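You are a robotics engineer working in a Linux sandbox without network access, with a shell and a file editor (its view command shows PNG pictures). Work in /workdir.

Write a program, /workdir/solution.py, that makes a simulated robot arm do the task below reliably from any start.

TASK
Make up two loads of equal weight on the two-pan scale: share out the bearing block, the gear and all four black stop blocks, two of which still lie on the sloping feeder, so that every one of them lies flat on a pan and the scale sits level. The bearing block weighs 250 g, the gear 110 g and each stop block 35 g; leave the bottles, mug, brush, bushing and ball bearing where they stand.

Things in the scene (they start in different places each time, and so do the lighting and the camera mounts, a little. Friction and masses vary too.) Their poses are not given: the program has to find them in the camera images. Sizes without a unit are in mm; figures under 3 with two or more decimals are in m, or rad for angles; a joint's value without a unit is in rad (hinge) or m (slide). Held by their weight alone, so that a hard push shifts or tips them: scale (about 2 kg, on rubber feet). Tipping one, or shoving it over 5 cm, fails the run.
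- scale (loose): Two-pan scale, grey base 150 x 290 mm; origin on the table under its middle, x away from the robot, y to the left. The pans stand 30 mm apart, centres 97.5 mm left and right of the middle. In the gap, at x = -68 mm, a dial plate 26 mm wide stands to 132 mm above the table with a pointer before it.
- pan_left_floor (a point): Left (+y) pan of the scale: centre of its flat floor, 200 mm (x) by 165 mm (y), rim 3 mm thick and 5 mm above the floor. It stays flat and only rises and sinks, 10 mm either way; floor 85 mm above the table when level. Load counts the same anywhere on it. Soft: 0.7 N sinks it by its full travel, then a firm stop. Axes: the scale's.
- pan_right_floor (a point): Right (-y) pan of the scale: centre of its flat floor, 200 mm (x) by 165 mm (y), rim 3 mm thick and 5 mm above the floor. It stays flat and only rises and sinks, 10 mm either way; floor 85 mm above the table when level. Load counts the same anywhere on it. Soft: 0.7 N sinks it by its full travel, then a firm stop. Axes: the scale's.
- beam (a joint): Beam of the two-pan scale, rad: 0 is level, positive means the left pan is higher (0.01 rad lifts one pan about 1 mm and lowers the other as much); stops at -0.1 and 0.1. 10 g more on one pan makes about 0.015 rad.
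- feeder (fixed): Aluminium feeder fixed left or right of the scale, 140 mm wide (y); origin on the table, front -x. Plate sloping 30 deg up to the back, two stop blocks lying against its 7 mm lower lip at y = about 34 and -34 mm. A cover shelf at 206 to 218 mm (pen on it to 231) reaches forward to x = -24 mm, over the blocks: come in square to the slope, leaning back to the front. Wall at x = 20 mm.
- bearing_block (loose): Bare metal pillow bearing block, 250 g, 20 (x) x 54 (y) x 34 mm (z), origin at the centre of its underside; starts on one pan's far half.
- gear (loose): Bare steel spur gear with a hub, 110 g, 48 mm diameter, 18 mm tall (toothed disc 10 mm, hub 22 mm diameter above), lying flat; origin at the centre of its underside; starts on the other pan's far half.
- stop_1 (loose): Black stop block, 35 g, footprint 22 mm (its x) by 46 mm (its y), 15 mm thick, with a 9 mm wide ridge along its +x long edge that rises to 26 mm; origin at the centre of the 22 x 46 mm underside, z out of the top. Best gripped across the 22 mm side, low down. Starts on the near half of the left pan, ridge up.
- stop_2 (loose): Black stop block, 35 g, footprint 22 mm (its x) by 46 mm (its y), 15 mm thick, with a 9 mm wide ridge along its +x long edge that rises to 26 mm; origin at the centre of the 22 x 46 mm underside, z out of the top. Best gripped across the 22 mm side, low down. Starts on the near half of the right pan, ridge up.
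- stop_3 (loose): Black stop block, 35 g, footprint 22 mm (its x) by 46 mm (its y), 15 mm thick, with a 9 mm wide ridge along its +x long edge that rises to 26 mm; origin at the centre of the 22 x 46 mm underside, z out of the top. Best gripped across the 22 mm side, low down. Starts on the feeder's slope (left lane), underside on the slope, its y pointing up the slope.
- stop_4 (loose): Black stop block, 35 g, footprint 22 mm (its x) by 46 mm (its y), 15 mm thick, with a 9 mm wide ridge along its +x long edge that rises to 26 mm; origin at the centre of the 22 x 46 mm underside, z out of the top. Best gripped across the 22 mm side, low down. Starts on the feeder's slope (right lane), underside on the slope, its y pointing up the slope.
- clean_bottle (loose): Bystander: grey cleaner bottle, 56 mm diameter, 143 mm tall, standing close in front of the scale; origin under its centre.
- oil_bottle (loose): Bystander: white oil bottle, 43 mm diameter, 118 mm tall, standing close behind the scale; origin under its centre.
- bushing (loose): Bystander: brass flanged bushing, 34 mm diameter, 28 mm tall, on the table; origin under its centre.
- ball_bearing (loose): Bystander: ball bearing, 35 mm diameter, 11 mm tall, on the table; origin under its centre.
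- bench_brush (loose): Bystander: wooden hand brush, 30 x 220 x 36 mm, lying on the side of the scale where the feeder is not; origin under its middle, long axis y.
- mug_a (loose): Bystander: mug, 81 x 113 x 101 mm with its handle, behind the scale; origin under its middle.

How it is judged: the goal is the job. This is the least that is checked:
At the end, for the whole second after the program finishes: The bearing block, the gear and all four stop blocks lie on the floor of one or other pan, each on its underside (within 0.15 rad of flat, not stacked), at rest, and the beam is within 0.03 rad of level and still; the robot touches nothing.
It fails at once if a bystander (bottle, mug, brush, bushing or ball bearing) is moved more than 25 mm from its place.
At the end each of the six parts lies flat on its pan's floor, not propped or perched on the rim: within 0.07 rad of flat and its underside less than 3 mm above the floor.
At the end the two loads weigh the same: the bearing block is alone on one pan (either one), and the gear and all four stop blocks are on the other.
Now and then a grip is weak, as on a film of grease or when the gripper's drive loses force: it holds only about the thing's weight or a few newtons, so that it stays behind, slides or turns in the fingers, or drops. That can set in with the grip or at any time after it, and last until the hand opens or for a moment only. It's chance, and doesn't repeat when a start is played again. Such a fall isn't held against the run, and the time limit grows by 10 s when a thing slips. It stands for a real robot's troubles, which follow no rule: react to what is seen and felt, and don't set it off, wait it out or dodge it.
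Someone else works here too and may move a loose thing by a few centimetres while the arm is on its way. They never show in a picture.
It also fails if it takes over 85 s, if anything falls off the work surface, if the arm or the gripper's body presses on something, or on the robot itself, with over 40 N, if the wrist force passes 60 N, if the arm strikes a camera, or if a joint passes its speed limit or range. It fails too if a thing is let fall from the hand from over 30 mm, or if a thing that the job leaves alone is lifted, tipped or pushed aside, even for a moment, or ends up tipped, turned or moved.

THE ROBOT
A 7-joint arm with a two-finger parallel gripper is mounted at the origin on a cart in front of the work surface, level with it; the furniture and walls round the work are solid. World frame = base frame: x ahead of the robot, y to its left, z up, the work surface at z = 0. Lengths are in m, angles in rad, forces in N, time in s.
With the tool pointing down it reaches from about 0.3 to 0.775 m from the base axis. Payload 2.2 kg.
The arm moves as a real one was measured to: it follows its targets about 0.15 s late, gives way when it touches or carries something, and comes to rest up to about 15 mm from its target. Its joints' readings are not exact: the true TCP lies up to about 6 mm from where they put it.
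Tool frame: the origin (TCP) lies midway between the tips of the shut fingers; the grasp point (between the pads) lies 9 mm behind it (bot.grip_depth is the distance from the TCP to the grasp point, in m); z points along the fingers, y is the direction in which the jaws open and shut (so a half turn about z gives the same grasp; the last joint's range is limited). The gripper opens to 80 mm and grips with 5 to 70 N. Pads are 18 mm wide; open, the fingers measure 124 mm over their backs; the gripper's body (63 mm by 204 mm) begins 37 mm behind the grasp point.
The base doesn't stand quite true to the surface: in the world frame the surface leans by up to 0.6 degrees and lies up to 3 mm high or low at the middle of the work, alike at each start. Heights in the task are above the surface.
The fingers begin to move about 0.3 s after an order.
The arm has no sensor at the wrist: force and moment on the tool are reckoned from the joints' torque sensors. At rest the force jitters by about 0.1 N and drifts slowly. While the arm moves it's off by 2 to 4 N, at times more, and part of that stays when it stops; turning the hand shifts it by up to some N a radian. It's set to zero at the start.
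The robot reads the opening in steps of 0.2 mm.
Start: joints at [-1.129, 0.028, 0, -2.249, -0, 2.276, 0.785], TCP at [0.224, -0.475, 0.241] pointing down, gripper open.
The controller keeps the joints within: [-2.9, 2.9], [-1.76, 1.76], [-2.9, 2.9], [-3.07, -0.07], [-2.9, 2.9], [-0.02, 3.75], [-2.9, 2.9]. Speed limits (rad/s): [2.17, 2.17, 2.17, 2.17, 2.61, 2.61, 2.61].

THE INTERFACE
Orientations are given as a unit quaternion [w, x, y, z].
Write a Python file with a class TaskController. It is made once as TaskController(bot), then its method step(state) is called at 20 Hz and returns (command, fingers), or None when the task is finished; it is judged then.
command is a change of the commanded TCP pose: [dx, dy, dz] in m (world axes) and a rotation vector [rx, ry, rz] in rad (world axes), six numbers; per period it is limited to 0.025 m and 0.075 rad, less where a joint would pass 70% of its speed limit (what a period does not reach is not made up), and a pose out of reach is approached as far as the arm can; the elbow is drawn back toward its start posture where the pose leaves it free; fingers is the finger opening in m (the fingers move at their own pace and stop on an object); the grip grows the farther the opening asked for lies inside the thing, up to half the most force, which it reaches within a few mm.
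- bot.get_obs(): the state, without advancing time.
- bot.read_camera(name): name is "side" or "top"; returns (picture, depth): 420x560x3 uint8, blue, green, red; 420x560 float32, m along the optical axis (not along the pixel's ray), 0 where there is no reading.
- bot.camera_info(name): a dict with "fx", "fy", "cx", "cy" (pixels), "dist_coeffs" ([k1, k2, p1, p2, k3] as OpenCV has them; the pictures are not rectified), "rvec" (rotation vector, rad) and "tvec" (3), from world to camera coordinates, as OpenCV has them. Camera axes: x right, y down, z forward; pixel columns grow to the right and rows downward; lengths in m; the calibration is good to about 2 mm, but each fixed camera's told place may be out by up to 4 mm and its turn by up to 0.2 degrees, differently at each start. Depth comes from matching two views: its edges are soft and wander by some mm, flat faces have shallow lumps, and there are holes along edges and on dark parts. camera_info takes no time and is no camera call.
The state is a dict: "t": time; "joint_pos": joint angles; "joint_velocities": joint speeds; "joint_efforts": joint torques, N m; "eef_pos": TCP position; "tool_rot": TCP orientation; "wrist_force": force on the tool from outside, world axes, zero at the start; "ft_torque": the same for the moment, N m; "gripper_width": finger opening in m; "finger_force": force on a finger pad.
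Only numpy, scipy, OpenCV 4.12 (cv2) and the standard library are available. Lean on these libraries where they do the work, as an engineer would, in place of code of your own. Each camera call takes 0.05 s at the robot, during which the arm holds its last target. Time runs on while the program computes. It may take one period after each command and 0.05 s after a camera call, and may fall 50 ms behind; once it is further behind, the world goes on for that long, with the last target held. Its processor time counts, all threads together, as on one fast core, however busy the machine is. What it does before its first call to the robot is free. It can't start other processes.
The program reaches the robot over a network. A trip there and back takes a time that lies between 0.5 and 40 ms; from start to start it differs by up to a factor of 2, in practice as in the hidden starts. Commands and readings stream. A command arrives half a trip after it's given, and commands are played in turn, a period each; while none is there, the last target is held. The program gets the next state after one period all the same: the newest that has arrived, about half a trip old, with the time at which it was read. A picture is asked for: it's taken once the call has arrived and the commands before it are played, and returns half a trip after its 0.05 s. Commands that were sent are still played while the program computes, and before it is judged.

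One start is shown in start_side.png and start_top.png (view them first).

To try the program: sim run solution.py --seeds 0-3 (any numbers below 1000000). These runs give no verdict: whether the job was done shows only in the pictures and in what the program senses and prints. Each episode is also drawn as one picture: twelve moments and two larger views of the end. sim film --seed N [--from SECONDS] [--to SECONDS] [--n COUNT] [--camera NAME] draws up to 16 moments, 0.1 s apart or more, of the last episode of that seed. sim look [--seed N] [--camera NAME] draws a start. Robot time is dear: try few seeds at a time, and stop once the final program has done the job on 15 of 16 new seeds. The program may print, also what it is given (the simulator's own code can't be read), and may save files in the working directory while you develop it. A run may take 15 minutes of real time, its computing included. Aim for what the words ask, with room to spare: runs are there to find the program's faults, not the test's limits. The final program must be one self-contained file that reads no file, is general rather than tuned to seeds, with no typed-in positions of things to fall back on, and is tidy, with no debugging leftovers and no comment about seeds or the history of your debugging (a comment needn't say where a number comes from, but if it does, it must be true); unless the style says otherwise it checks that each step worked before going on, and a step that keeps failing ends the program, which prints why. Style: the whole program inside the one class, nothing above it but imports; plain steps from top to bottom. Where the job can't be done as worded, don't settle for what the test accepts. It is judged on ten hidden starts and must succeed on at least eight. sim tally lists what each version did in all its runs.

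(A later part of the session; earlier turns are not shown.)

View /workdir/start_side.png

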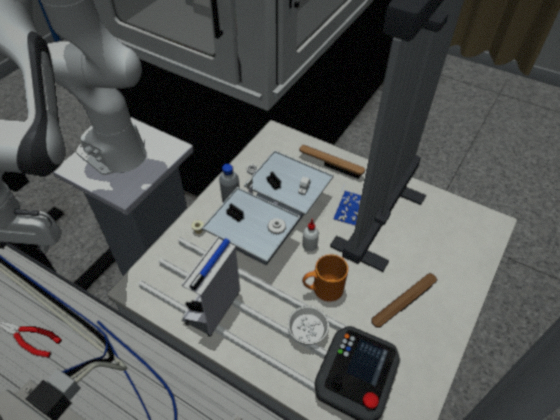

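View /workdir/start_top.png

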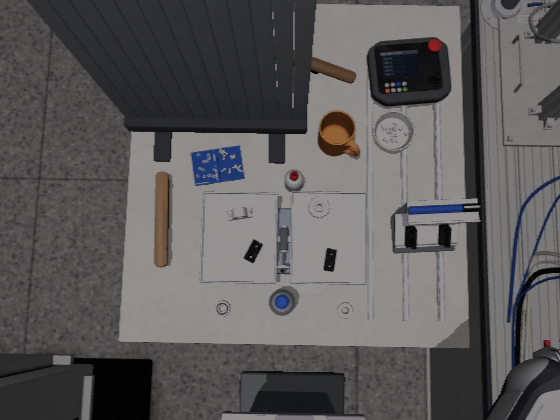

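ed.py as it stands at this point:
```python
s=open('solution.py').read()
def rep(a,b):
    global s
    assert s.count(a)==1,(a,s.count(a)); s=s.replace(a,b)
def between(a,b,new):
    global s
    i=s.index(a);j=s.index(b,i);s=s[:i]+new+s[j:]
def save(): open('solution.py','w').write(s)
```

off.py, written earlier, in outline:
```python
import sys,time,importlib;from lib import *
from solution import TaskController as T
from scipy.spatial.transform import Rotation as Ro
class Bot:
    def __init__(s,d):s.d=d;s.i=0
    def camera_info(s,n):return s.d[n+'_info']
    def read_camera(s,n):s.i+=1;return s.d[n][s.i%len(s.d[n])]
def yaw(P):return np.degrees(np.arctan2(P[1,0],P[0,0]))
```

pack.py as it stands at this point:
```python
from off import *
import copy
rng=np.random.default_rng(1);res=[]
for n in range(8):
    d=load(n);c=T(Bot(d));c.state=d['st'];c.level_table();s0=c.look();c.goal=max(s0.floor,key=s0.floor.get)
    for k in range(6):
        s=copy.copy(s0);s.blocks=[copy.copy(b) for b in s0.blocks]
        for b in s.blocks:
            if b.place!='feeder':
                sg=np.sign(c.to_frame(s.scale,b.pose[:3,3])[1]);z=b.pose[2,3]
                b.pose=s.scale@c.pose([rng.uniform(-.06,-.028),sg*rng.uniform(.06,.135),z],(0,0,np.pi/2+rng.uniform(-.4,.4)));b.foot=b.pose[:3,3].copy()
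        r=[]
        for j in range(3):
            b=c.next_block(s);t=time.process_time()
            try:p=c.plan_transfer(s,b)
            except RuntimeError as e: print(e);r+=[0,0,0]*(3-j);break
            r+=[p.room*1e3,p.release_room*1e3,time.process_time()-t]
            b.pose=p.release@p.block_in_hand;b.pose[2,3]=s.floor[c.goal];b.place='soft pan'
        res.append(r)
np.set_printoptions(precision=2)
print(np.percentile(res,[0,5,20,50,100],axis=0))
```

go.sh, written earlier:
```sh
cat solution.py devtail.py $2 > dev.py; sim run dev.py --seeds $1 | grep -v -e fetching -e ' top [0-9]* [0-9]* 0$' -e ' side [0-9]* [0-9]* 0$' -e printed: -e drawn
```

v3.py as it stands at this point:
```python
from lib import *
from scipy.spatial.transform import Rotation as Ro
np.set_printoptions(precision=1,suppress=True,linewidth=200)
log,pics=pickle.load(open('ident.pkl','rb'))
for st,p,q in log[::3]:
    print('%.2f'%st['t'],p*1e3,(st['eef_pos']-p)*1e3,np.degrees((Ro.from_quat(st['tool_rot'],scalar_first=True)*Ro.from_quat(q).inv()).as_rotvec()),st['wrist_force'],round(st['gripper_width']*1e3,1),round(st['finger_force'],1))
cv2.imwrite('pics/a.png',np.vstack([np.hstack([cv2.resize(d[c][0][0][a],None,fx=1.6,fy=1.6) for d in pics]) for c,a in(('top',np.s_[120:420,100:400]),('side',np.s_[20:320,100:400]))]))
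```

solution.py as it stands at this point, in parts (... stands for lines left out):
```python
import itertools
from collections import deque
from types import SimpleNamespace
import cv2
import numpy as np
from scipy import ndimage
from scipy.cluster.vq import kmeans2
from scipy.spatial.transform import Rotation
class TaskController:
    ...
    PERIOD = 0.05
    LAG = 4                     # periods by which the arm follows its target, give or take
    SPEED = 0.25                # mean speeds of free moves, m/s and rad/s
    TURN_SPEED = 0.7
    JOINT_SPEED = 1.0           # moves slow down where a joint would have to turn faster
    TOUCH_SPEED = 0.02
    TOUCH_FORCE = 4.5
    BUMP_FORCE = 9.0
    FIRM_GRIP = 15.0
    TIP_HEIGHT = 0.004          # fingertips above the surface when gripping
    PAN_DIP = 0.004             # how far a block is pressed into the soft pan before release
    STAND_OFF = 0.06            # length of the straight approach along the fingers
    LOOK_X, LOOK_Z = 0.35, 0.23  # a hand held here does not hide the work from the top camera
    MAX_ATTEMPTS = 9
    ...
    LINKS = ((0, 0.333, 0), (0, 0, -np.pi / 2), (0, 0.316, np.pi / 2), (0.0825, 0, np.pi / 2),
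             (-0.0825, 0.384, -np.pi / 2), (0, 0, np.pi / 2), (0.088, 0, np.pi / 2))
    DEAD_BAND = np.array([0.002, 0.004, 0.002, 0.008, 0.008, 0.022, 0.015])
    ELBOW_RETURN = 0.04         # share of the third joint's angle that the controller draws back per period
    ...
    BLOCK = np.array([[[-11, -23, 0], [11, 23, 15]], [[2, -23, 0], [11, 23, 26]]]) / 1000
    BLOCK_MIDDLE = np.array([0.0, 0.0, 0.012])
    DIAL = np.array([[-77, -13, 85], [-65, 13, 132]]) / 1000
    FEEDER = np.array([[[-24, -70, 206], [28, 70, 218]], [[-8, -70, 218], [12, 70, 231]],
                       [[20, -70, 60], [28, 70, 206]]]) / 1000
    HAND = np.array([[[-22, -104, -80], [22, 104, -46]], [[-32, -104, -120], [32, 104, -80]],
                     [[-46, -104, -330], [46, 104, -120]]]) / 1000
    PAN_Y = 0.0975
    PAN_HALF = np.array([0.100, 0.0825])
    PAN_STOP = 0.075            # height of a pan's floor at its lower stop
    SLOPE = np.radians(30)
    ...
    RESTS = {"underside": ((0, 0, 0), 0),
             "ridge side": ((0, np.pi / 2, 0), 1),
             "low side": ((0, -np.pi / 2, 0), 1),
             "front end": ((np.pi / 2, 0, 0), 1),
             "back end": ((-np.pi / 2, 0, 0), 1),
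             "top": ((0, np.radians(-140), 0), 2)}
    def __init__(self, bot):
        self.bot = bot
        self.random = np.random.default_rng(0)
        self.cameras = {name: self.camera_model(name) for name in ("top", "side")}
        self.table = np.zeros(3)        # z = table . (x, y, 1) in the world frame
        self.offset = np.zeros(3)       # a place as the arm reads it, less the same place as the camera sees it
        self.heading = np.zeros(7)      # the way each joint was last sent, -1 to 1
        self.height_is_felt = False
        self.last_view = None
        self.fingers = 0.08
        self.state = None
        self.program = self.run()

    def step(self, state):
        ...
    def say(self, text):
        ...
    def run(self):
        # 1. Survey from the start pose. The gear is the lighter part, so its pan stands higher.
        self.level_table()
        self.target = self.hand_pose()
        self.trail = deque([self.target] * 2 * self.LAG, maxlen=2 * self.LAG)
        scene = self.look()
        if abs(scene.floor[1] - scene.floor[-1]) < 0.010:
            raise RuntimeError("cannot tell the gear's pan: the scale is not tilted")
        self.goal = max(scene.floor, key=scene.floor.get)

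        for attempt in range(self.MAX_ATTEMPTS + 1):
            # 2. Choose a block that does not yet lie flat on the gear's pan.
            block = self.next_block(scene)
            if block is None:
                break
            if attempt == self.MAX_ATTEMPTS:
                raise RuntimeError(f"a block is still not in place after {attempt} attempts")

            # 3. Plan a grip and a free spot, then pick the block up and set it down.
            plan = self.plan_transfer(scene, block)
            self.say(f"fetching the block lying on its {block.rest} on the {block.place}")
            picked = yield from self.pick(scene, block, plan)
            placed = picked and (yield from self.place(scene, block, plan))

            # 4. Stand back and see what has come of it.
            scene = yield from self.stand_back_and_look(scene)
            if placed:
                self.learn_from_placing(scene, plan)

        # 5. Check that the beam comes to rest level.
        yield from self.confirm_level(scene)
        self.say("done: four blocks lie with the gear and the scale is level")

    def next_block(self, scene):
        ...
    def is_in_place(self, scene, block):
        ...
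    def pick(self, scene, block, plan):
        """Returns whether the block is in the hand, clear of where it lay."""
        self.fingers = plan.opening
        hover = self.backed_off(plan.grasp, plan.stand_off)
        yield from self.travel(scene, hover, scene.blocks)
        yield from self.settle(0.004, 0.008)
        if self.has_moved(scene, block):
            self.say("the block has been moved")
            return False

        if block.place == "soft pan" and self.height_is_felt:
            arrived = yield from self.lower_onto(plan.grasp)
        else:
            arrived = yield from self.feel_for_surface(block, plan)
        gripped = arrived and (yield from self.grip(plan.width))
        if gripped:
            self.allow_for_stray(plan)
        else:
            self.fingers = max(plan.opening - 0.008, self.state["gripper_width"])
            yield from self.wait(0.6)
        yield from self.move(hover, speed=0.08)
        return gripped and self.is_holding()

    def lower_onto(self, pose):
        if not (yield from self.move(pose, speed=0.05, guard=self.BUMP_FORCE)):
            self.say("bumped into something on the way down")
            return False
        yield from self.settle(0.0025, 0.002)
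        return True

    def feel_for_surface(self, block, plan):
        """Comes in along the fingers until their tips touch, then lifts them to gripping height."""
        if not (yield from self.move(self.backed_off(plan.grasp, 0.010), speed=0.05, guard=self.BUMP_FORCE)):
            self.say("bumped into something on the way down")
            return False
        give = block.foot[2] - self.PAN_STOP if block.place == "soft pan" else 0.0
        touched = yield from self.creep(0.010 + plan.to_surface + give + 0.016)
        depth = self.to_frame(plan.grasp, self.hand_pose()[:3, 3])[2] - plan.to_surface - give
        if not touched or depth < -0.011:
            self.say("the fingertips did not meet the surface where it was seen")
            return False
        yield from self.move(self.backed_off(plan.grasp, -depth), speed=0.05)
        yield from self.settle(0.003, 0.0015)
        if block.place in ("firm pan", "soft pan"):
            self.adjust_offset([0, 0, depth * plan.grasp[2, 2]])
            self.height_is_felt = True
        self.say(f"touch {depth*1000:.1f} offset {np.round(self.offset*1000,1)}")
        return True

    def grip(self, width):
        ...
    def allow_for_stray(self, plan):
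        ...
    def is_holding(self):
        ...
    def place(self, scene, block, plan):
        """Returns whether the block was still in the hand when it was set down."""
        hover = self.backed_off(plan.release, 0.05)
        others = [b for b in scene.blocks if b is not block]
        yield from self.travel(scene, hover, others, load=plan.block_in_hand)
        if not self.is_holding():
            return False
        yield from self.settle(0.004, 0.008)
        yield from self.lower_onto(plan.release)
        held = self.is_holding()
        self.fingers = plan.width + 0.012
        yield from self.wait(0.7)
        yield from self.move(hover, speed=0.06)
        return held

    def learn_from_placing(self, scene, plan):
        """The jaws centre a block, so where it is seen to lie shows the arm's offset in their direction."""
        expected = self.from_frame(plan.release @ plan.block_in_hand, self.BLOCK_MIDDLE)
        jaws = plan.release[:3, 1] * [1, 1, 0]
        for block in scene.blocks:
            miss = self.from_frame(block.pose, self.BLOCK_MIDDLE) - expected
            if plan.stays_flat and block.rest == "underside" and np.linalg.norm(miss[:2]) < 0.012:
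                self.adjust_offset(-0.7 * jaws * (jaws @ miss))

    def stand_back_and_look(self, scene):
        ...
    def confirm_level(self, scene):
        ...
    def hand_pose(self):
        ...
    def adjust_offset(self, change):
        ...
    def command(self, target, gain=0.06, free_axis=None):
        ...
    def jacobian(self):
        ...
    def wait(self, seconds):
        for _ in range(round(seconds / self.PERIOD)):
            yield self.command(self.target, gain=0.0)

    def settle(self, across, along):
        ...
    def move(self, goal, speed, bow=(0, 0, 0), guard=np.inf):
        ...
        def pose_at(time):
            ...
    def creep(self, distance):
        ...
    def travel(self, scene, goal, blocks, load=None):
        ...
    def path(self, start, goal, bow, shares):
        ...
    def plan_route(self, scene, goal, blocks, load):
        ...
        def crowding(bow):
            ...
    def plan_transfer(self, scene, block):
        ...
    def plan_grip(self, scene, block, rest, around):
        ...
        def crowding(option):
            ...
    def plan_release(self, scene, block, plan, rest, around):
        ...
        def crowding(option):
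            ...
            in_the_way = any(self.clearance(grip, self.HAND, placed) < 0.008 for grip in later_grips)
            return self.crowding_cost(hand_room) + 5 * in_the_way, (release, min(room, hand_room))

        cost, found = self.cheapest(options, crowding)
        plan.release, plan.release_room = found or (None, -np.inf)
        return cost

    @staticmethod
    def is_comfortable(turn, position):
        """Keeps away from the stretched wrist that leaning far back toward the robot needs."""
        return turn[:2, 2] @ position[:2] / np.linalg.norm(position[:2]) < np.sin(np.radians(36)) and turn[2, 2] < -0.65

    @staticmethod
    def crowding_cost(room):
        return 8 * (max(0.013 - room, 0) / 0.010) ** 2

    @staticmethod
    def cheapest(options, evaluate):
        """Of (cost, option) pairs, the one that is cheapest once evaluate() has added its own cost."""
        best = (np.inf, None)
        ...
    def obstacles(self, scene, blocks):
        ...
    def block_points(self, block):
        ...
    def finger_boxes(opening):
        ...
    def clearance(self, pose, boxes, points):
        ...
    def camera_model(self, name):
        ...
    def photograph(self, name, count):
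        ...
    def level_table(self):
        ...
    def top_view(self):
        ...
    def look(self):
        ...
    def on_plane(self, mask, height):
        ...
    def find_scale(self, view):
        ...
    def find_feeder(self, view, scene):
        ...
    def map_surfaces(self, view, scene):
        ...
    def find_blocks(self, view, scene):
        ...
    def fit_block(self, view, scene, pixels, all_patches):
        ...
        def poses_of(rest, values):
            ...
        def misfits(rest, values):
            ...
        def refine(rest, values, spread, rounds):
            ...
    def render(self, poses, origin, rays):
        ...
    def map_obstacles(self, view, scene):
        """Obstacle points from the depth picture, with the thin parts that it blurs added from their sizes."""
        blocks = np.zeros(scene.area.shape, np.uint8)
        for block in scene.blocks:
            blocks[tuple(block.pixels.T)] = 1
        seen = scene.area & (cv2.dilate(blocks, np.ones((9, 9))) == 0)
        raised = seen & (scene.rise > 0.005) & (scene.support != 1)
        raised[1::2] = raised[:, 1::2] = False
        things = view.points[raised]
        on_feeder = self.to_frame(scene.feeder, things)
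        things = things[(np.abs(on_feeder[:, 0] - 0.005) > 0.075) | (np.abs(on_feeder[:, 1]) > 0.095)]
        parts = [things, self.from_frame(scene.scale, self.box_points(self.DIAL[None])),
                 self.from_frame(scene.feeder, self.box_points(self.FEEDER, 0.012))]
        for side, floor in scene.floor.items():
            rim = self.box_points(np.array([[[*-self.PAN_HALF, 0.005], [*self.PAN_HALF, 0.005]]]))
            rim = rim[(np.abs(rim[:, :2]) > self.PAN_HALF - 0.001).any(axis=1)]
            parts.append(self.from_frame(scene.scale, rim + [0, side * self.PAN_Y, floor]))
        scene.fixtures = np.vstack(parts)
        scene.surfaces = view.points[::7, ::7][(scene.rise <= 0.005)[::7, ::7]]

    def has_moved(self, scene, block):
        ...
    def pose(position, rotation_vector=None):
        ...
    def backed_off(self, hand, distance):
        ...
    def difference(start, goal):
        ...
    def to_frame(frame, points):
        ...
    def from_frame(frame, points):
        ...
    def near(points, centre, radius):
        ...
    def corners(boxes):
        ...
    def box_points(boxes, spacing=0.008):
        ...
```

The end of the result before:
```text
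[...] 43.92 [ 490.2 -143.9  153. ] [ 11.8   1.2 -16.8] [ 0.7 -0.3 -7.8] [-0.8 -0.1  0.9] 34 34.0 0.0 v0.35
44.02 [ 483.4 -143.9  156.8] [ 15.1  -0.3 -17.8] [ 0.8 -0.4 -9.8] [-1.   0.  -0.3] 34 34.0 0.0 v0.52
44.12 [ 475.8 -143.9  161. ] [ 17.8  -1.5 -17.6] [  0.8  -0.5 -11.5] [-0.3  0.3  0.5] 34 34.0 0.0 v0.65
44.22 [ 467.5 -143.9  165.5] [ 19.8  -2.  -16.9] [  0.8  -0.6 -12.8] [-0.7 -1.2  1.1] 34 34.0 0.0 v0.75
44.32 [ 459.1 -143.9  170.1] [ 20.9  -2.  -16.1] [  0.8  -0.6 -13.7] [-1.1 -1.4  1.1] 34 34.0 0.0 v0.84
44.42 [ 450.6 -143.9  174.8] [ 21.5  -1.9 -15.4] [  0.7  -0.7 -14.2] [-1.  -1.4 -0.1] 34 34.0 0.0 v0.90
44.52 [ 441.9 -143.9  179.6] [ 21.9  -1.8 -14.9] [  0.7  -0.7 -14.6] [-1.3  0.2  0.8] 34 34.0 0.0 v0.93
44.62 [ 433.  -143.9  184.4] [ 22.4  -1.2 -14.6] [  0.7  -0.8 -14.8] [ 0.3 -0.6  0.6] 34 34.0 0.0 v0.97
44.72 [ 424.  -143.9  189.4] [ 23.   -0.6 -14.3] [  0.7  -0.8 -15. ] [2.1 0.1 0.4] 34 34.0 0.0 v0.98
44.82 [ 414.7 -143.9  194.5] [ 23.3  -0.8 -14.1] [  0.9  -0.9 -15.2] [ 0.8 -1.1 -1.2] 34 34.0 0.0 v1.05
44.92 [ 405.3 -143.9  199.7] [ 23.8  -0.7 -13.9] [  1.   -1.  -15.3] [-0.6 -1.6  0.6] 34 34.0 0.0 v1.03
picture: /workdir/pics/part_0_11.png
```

```bash
cd /workdir; python3 - <<'E'
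from ed import *
between('''        yield from self.move(self.backed_off(plan.grasp, -depth), speed=0.05)''','''        return True

    def grip(''','''
        # A pan shows the arm's offset in height; once that is known, the slope shows it fore and aft.
        if block.place in ("firm pan", "soft pan"):
            correction = np.array([0, 0, depth * plan.grasp[2, 2]])
            self.height_is_felt = True
        elif block.place == "feeder" and self.height_is_felt:
            correction = np.array([0.7 * depth / np.sin(self.SLOPE), 0, 0])
        else:
            correction = np.zeros(3)
        self.adjust_offset(correction)
        remaining = depth - (correction @ block.normal) / (plan.grasp[:3, 2] @ block.normal)
        yield from self.move(self.backed_off(plan.grasp, -remaining), speed=0.05)
        yield from self.settle(0.003, 0.0015)
        self.say(f"touch {depth*1000:.1f} offset {np.round(self.offset*1000,1)}")
''')
rep("np.linalg.norm(miss[:2]) < 0.012","np.linalg.norm(miss[:2]) < 0.017")
rep('''            yield self.command(self.target, gain=0.0)

    def settle''','''            yield self.command(self.target)

    def settle''')
rep('''            picked = yield from self.pick(scene, block, plan)
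''','''            picked = yield from self.pick(scene, block, plan)
''')
rep('''    @staticmethod
    def crowding_cost(room):
        return 8 * (max(0.013 - room, 0) / 0.010) ** 2''','''    def crowding_cost(self, room):
        return 8 * (max(self.wanted_room - room, 0) / 0.010) ** 2''')
rep("        self.height_is_felt = False\n","        self.height_is_felt = False\n        self.wanted_room = 0.013        # round the hand; grows after each bump\n")
between("    def lower_onto","    def feel_for_surface",'''    def lower_to(self, pose):
        """A guarded move. After a bump, later plans ask for more room."""
        if (yield from self.move(pose, speed=0.05, guard=self.BUMP_FORCE)):
            return True
        self.say("bumped into something on the way down")
        self.wanted_room += 0.005
        return False

''')
rep('''            arrived = yield from self.lower_onto(plan.grasp)
''','''            arrived = yield from self.lower_to(plan.grasp)
            yield from self.settle(0.0025, 0.002)
''')
rep('''        yield from self.lower_onto(plan.release)
''','''        yield from self.lower_to(plan.release)
        yield from self.settle(0.0025, 0.002)
''')
rep('''        if not (yield from self.move(self.backed_off(plan.grasp, 0.010), speed=0.05, guard=self.BUMP_FORCE)):
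            self.say("bumped into something on the way down")
''','''        if not (yield from self.lower_to(self.backed_off(plan.grasp, 0.010))):
''')
rep('''            self.say("the fingertips did not meet the surface where it was seen")
''','''            self.say("the fingertips did not meet the surface where it was seen")
            self.wanted_room += 0.005
''')
rep('''        parts = [things, ''','''        on_scale = self.to_frame(scene.scale, things)
        tall = things[(things[:, 2] > 0.105) & (np.abs(on_scale[:, 0]) > 0.11)]
        berth = [tall + shift for shift in 0.007 * np.array([[1, 0, 1], [-1, 0, 1], [0, 1, 1], [0, -1, 1]])]
        parts = [things, *berth, ''')
save()
E
cat > mv.py <<'E'
from off import *
import glob
rows=[]
for f in sorted(glob.glob('logs/*.pkl')):
    d=pickle.load(open(f,'rb'));a=d['looks'][0][1][0][1][0];b=d['looks'][-1][1][0][1][0]
    rows.append(cv2.absdiff(a,b)[100:350,80:500]*3)
while len(rows)%4:rows.append(rows[0]*0)
cv2.imwrite('pics/a.png',np.vstack([np.hstack(rows[i:i+4]) for i in range(0,len(rows),4)]))
E
export OMP_NUM_THREADS=1 OPENBLAS_NUM_THREADS=1; python3 pack.py; bash go.sh 15-20; python3 mv.py
```

View /workdir/pics/a.png

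```text
[[ 9.    8.94  0.05 11.66  6.72  0.05 10.93  5.    0.05]
 [ 9.92 10.32  0.06 11.66  8.01  0.05 10.93  6.03  0.05]
 [11.36 12.21  0.07 11.87 10.91  0.05 12.06  7.68  0.06]
 [12.66 14.1   0.08 12.43 15.07  0.06 12.8  12.04  0.07]
 [16.   18.71  0.27 14.17 18.8   0.08 13.88 16.63  0.39]]
seed 15: ran (51.98 s, 0.72 s of it while the program computed)
  peaks (forces smoothed over 0.04 s; joint_speed as a share of its limit): {'wrist_N': 10.48, 'joint_speed': 0.62}
    tag 278901
      0.0 s     floors 75.1 94.2 scale 556.4 26.6 | feed/under(38,-285,55) 0.16; feed/under(42,-351,55) 0.28; firm/under(-41,80,75) 0.08; soft/under(-39,-127,94) 0.08;
      0.0 s     plan w46 [69.  8.  0.] room 11 -> [  43. -151.   96.] [-96.   8.   0.] room 14
      7.9 s  touch -2.6 offset [0.  0.  2.5]
      9.5 s     lifted w 45.8 f 35.0
     20.1 s     floors 75.1 94.3 scale 556.6 27.3 | soft/under(41,-147,94) 0.11; feed/under(38,-287,55) 0.19; feed/under(41,-352,54) 0.22; soft/under(-39,-127,94) 0.11; ERR [-1.9  4.9  4.1]
     20.1 s     plan w22 [ -2. -30.   6.] room 12 -> [  7. -57.  95.] [-6.  0.  5.] room 12
     26.5 s  touch 2.0 offset [ 4.5 -0.2  2.5]
     28.5 s     lifted w 21.9 f 34.4
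     35.3 s     floors 80.1 89.4 scale 556.3 27.0 | soft/under(42,-147,89) 0.10; feed/under(40,-285,52) 0.20; soft/under(6,-54,89) 0.11; soft/under(-39,-127,89) 0.08; ERR [-1.   4.1 -0.9]
     35.3 s     plan w22 [ -1. -22.   5.] room 12 -> [-58. -57.  92.] [-30.   8.   5.] room 14
     40.6 s  touch -0.5 offset [ 3.5 -2.9  2.5]
     42.2 s     ! CONTACT F 7.8 ff 34.4 at [ 551. -267.   75.]
     42.7 s     lifted w 22.0 f 34.4
     49.0 s     floors 84.7 84.7 scale 556.6 27.0 | soft/under(41,-147,85) 0.10; soft/under(6,-54,85) 0.12; soft/under(-39,-127,85) 0.08; soft/under(-55,-57,85) 0.11; ERR [ 2.7  0.8 -0.7]
     50.4 s  beam [-0.0001  0.0012  0.0019]
     50.4 s  done: four blocks lie with the gear and the scale is level
    max travel dev 17
seed 16: ran (51.04 s, 0.87 s of it while the program computed)
  peaks (forces smoothed over 0.04 s; joint_speed as a share of its limit): {'wrist_N': 11.0, 'joint_speed': 0.69}
    tag 205792
      0.0 s     floors 74.7 93.6 scale 548.6 9.5 | feed/under(-29,264,54) 0.24; feed/under(-36,338,54) 0.21; soft/under(-38,-85,94) 0.13; firm/under(-47,109,75) 0.14;
      0.0 s     plan w46 [64.  0.  0.] room 9 -> [ -65. -130.   94.] [23.  0.  0.] room 14
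      8.8 s     ! CONTACT F 4.0 ff 3.7 at [507. 120.  75.]
      9.1 s  touch 2.7 offset [ 0.   0.  -2.7]
      9.9 s     ! CONTACT F 8.4 ff 34.8 at [499. 120.  78.]
     10.6 s     lifted w 45.8 f 34.8
     14.2 s     ! CONTACT F 1.7 ff 1.0 at [ 478. -120.   94.]
     16.1 s     floors 74.5 93.9 scale 547.9 9.5 | feed/under(-28,264,55) 0.23; feed/under(-34,339,55) 0.28; soft/under(-38,-85,94) 0.20; soft/under(-63,-128,94) 0.09; ERR [1.5 1.5 4.2]
     16.1 s     plan w22 [  4. -30.  -0.] room 16 -> [  -0. -137.   94.] [-2.  0. -0.] room 14
     24.4 s  touch 0.3 offset [ 0.6 -0.5 -2.7]
     26.5 s     lifted w 21.9 f 34.8
     33.3 s     floors 79.0 89.7 scale 547.8 9.9 | soft/under(-0,-138,90) 0.11; feed/under(-26,265,55) 0.20; soft/under(-38,-85,90) 0.18; soft/under(-63,-128,90) 0.08; ERR [-0.1 -0.2 -0.2]
     33.3 s     plan w22 [  3. -22.  -5.] room 12 -> [ 21. -58.  92.] [-2.  8. -5.] room 17
     39.2 s  touch 0.6 offset [ 1.4 -0.4 -2.7]
     40.8 s     ! CONTACT F 7.2 ff 32.0 at [516. 279.  78.]
     41.3 s     lifted w 23.3 f 32.0
     48.2 s     floors 84.1 84.9 scale 548.1 9.7 | soft/under(19,-57,85) 0.15; soft/under(-0,-137,85) 0.10; soft/under(-38,-85,85) 0.17; soft/under(-63,-128,85) 0.07; ERR [-1.8  0.6 -0.8]
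     49.5 s  beam [-0.0043 -0.0034 -0.003 ]
     49.5 s  done: four blocks lie with the gear and the scale is level
    max travel dev 15
seed 17: ran (61.18 s, 1.03 s of it while the program computed)
  peaks (forces smoothed over 0.04 s; joint_speed as a share of its limit): {'wrist_N': 11.22, 'joint_speed': 0.66}
    tag 306613
      0.0 s     floors 74.3 94.3 scale 562.7 6.0 | soft/under(-31,-93,94) 0.10; feed/under(-18,-262,56) 0.32; feed/under(-17,-331,55) 0.23; firm/under(-53,88,74) 0.12;
      0.0 s     plan w22 [-12.  16. -10.] room 13 -> [  57. -137.  101.] [ -4.  16. -10.] room 17
      6.3 s  touch -3.1 offset [0.  0.  2.9]
      7.2 s     ! force fell 8.3 w 21.9 z 84
      7.3 s  the grip is weak
      9.6 s     lifted w 21.9 f 34.4
     16.1 s     floors 74.3 94.5 scale 563.3 6.7 | soft/under(62,-134,95) 0.11; soft/under(-30,-94,95) 0.12; feed/under(-19,-261,55) 0.22; feed/under(-14,-331,55) 0.21; ERR [3.6 3.5 4.2]
     16.1 s     plan w22 [  3. -30.  -1.] room 12 -> [-58. -51.  95.] [-92.   0.   0.] room 11
     22.8 s  touch 0.7 offset [ 1.  -2.4  2.9]
     24.1 s     ! force fell 11.1 w 21.9 z 60
     24.5 s     ! CONTACT F 7.1 ff 0.0 at [ 512. -330.   93.]
     24.8 s  the block slipped out of the fingers
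     26.5 s     floors 74.3 94.4 scale 562.8 6.3 | soft/under(61,-132,94) 0.09; soft/under(-30,-94,94) 0.12; feed/under(-17,-327,54) 0.19; feed/under(-17,-261,56) 0.27;
     26.5 s     plan w22 [  7. -30.   2.] room 12 -> [ -0. -50.  95.] [23.  0.  5.] room 10
     32.5 s  touch 0.3 offset [ 1.4 -2.4  2.9]
     34.5 s     lifted w 22.2 f 33.7
     41.3 s     floors 78.2 90.7 scale 563.2 7.0 | soft/under(60,-133,91) 0.12; soft/under(-0,-48,91) 0.12; soft/under(-30,-95,91) 0.10; feed/under(-18,-264,55) 0.32; ERR [-0.1  3.1  0.4]
     41.3 s     plan w22 [  2. -22.  10.] room 13 -> [ -28. -144.   96.] [-90.   8.  10.] room 13
     47.2 s  touch 0.6 offset [ 3.  -4.3  2.9]
     48.9 s     ! CONTACT F 7.7 ff 34.3 at [ 521. -265.   87.]
     49.3 s     lifted w 21.9 f 34.3
     58.1 s     floors 83.3 86.0 scale 563.6 6.5 | soft/under(61,-133,86) 0.10; soft/under(-1,-47,86) 0.15; soft/under(-31,-94,86) 0.11; soft/under(-34,-147,86) 0.10; ERR [-5.3 -3.5 -0.7]
     59.5 s  beam [-0.0137 -0.0156 -0.0152]
     59.5 s  done: four blocks lie with the gear and the scale is level
    max travel dev 17
seed 18: ran (52.44 s, 0.7 s of it while the program computed)
  peaks (forces smoothed over 0.04 s; joint_speed as a share of its limit): {'wrist_N': 11.19, 'joint_speed': 0.62}
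    tag 347931
      0.0 s     floors 74.4 93.7 scale 542.4 26.2 | feed/under(88,-336,53) 0.17; feed/under(80,-266,53) 0.20; firm/under(-43,103,74) 0.10; soft/under(-31,-106,94) 0.16;
      0.0 s     plan w46 [78.  8. -0.] room 10 -> [ -43. -153.   95.] [-96.   8.  -0.] room 17
      8.2 s  touch -2.6 offset [0.  0.  2.6]
      9.8 s     lifted w 45.8 f 35.0
     20.3 s     floors 74.2 94.0 scale 542.3 26.5 | feed/under(88,-337,54) 0.16; feed/under(80,-266,54) 0.13; soft/under(-31,-106,94) 0.22; soft/under(-45,-143,94) 0.17; ERR [-0.4  8.5  4.3]
     20.3 s     plan w22 [  4. -30.  -2.] room 12 -> [ -7. -51.  94.] [-6.  0.  0.] room 12
     26.2 s  touch -1.7 offset [-1.4 -0.1  2.6]
     28.2 s     lifted w 21.7 f 34.8
     31.9 s     ! CONTACT F 1.9 ff 2.2 at [533. -27.  93.]
     34.3 s     floors 79.0 89.0 scale 542.5 26.1 | feed/under(81,-265,52) 0.17; soft/under(-3,-46,89) 0.10; soft/under(-31,-106,89) 0.24; soft/under(-44,-143,89) 0.14; ERR [ 4.6  3.8 -1.1]
     34.3 s     plan w22 [  5. -30.   8.] room 15 -> [  38. -134.   93.] [-32.   0.  10.] room 16
     40.4 s  touch -1.6 offset [-4.1 -3.1  2.6]
     42.0 s     ! CONTACT F 7.6 ff 34.4 at [ 585. -253.   81.]
     42.5 s     lifted w 21.7 f 34.4
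     49.5 s     floors 83.9 84.5 scale 542.4 26.1 | soft/under(29,-129,84) 0.16; soft/under(-3,-46,84) 0.13; soft/under(-31,-106,84) 0.26; soft/under(-44,-143,84) 0.15; ERR [-0.2  0.9 -0.5]
     50.8 s  beam [-0.0031 -0.0021 -0.0026]
     50.8 s  done: four blocks lie with the gear and the scale is level
    max travel dev 18
seed 19: ran (53.59 s, 0.63 s of it while the program computed)
  peaks (forces smoothed over 0.04 s; joint_speed as a share of its limit): {'wrist_N': 11.71, 'joint_speed': 0.63}
    tag 262336
      0.0 s     floors 94.1 74.6 scale 545.5 33.2 | feed/under(31,-278,55) 0.18; feed/under(42,-348,56) 0.21; firm/under(-57,-120,75) 0.08;
      0.0 s     plan w22 [-4. 24.  0.] room 10 -> [-57. 144.  98.] [-6. 24. -0.] room 12
      6.3 s  touch -2.9 offset [0.  0.  2.7]
      8.0 s     lifted w 21.7 f 34.9
     11.8 s     ! CONTACT F 7.1 ff 3.1 at [505. 179.  97.]
     14.4 s     floors 93.1 74.9 scale 545.2 33.7 | feed/under(36,-278,57) 0.15; feed/under(42,-349,55) 0.17; ERR [  54.5 -430.   -32.6]
     15.9 s     floors 93.5 75.0 scale 545.4 34.1 | feed/under(36,-278,57) 0.22; feed/under(43,-349,55) 0.19;
     19.0 s     floors 93.3 75.2 scale 545.5 34.0 | feed/under(34,-279,56) 0.15; feed/under(43,-349,56) 0.16; soft/under(-33,87,93) 0.61;
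     19.0 s     plan w22 [  4. -30.  -1.] room 12 -> [ 7. 51. 93.] [-6.  0.  0.] room 10
     24.8 s  touch -2.1 offset [-2.9  0.   2.7]
     26.4 s     ! CONTACT F 7.1 ff 34.8 at [ 527. -324.   80.]
     26.8 s     lifted w 21.7 f 34.8
     34.9 s     floors 88.4 80.2 scale 545.7 33.9 | soft/under(6,55,88) 0.15; feed/under(34,-279,55) 0.21; soft/under(-32,81,88) 0.19; soft/under(-65,151,88) 0.15; ERR [-1.2  4.6 -0.9]
     34.9 s     plan w22 [  3. -22.   4.] room 13 -> [ 16. 116.  91.] [-5.  8.  5.] room 15
     41.2 s  touch -0.3 offset [-3.7 -3.1  2.7]
     42.5 s     ! CONTACT F 7.1 ff 34.2 at [ 545. -244.   59.]
     43.3 s     lifted w 22.0 f 34.3
     50.6 s     floors 83.7 85.0 scale 545.7 34.5 | soft/under(23,117,84) 0.13; soft/under(6,55,84) 0.14; soft/under(-31,81,84) 0.18; soft/under(-66,151,84) 0.15; ERR [ 1.3  2.3 -0.7]
     52.0 s  beam [-0.0069 -0.0074 -0.0058]
     52.0 s  done: four blocks lie with the gear and the scale is level
    max travel dev 16
seed 20: ran (47.21 s, 0.67 s of it while the program computed)
  peaks (forces smoothed over 0.04 s; joint_speed as a share of its limit): {'wrist_N': 12.66, 'joint_speed': 0.64}
    tag 072680
      0.1 s     floors 75.2 94.4 scale 532.2 10.0 | feed/under(24,-348,56) 0.17; feed/under(18,-281,57) 0.18; soft/under(-45,-115,94) 0.10; firm/under(-49,126,75) 0.14;
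      0.1 s     plan w22 [-18.  -8.  -5.] room 12 -> [  15. -138.   97.] [-24.  -8.  -5.] room 16
      7.1 s  touch 2.7 offset [ 0.   0.  -2.7]
      8.8 s     lifted w 22.2 f 34.3
     14.5 s     floors 74.9 94.5 scale 532.8 10.2 | soft/under(14,-142,95) 0.11; feed/under(24,-349,56) 0.16; feed/under(16,-281,55) 0.25; tabl/under(-10,303,4) 2.20; soft/under(-46,-115,95) 0.09; ERR [ 0.9 -4.3  4.2]
     14.5 s     plan w22 [  6. -30.  -0.] room 11 -> [ -7. -65.  95.] [0. 0. 0.] room 12
     21.3 s  touch 1.2 offset [ 2.7  2.2 -2.7]
     23.3 s     lifted w 21.7 f 35.0
     30.2 s     floors 79.0 90.4 scale 533.4 10.4 | soft/under(14,-142,90) 0.09; feed/under(18,-281,55) 0.16; soft/under(-8,-66,90) 0.14; tabl/low s(-16,317,11) 1.24; soft/under(-47,-115,90) 0.10; ERR [ 0.  -0.4 -0.2]
     30.2 s     plan w22 [  5. -30.  10.] room 15 -> [-65. -57.  94.] [ 0.  0. 10.] room 10
     36.3 s  touch -0.4 offset [ 2.1  2.5 -2.7]
     37.9 s     ! CONTACT F 7.5 ff 34.3 at [ 532. -282.   84.]
     38.4 s     lifted w 21.9 f 34.3
     44.2 s     floors 84.1 85.7 scale 532.5 10.7 | soft/under(15,-142,86) 0.09; soft/under(-7,-66,86) 0.09; tabl/low s(-15,291,11) 1.22; soft/under(-47,-115,86) 0.09; soft/under(-66,-58,86) 0.11; ERR [-2.  -0.1 -0.6]
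     45.6 s  beam [-0.0086 -0.0085 -0.0105]
     45.6 s  done: four blocks lie with the gear and the scale is level
    max travel dev 17
6 run
```

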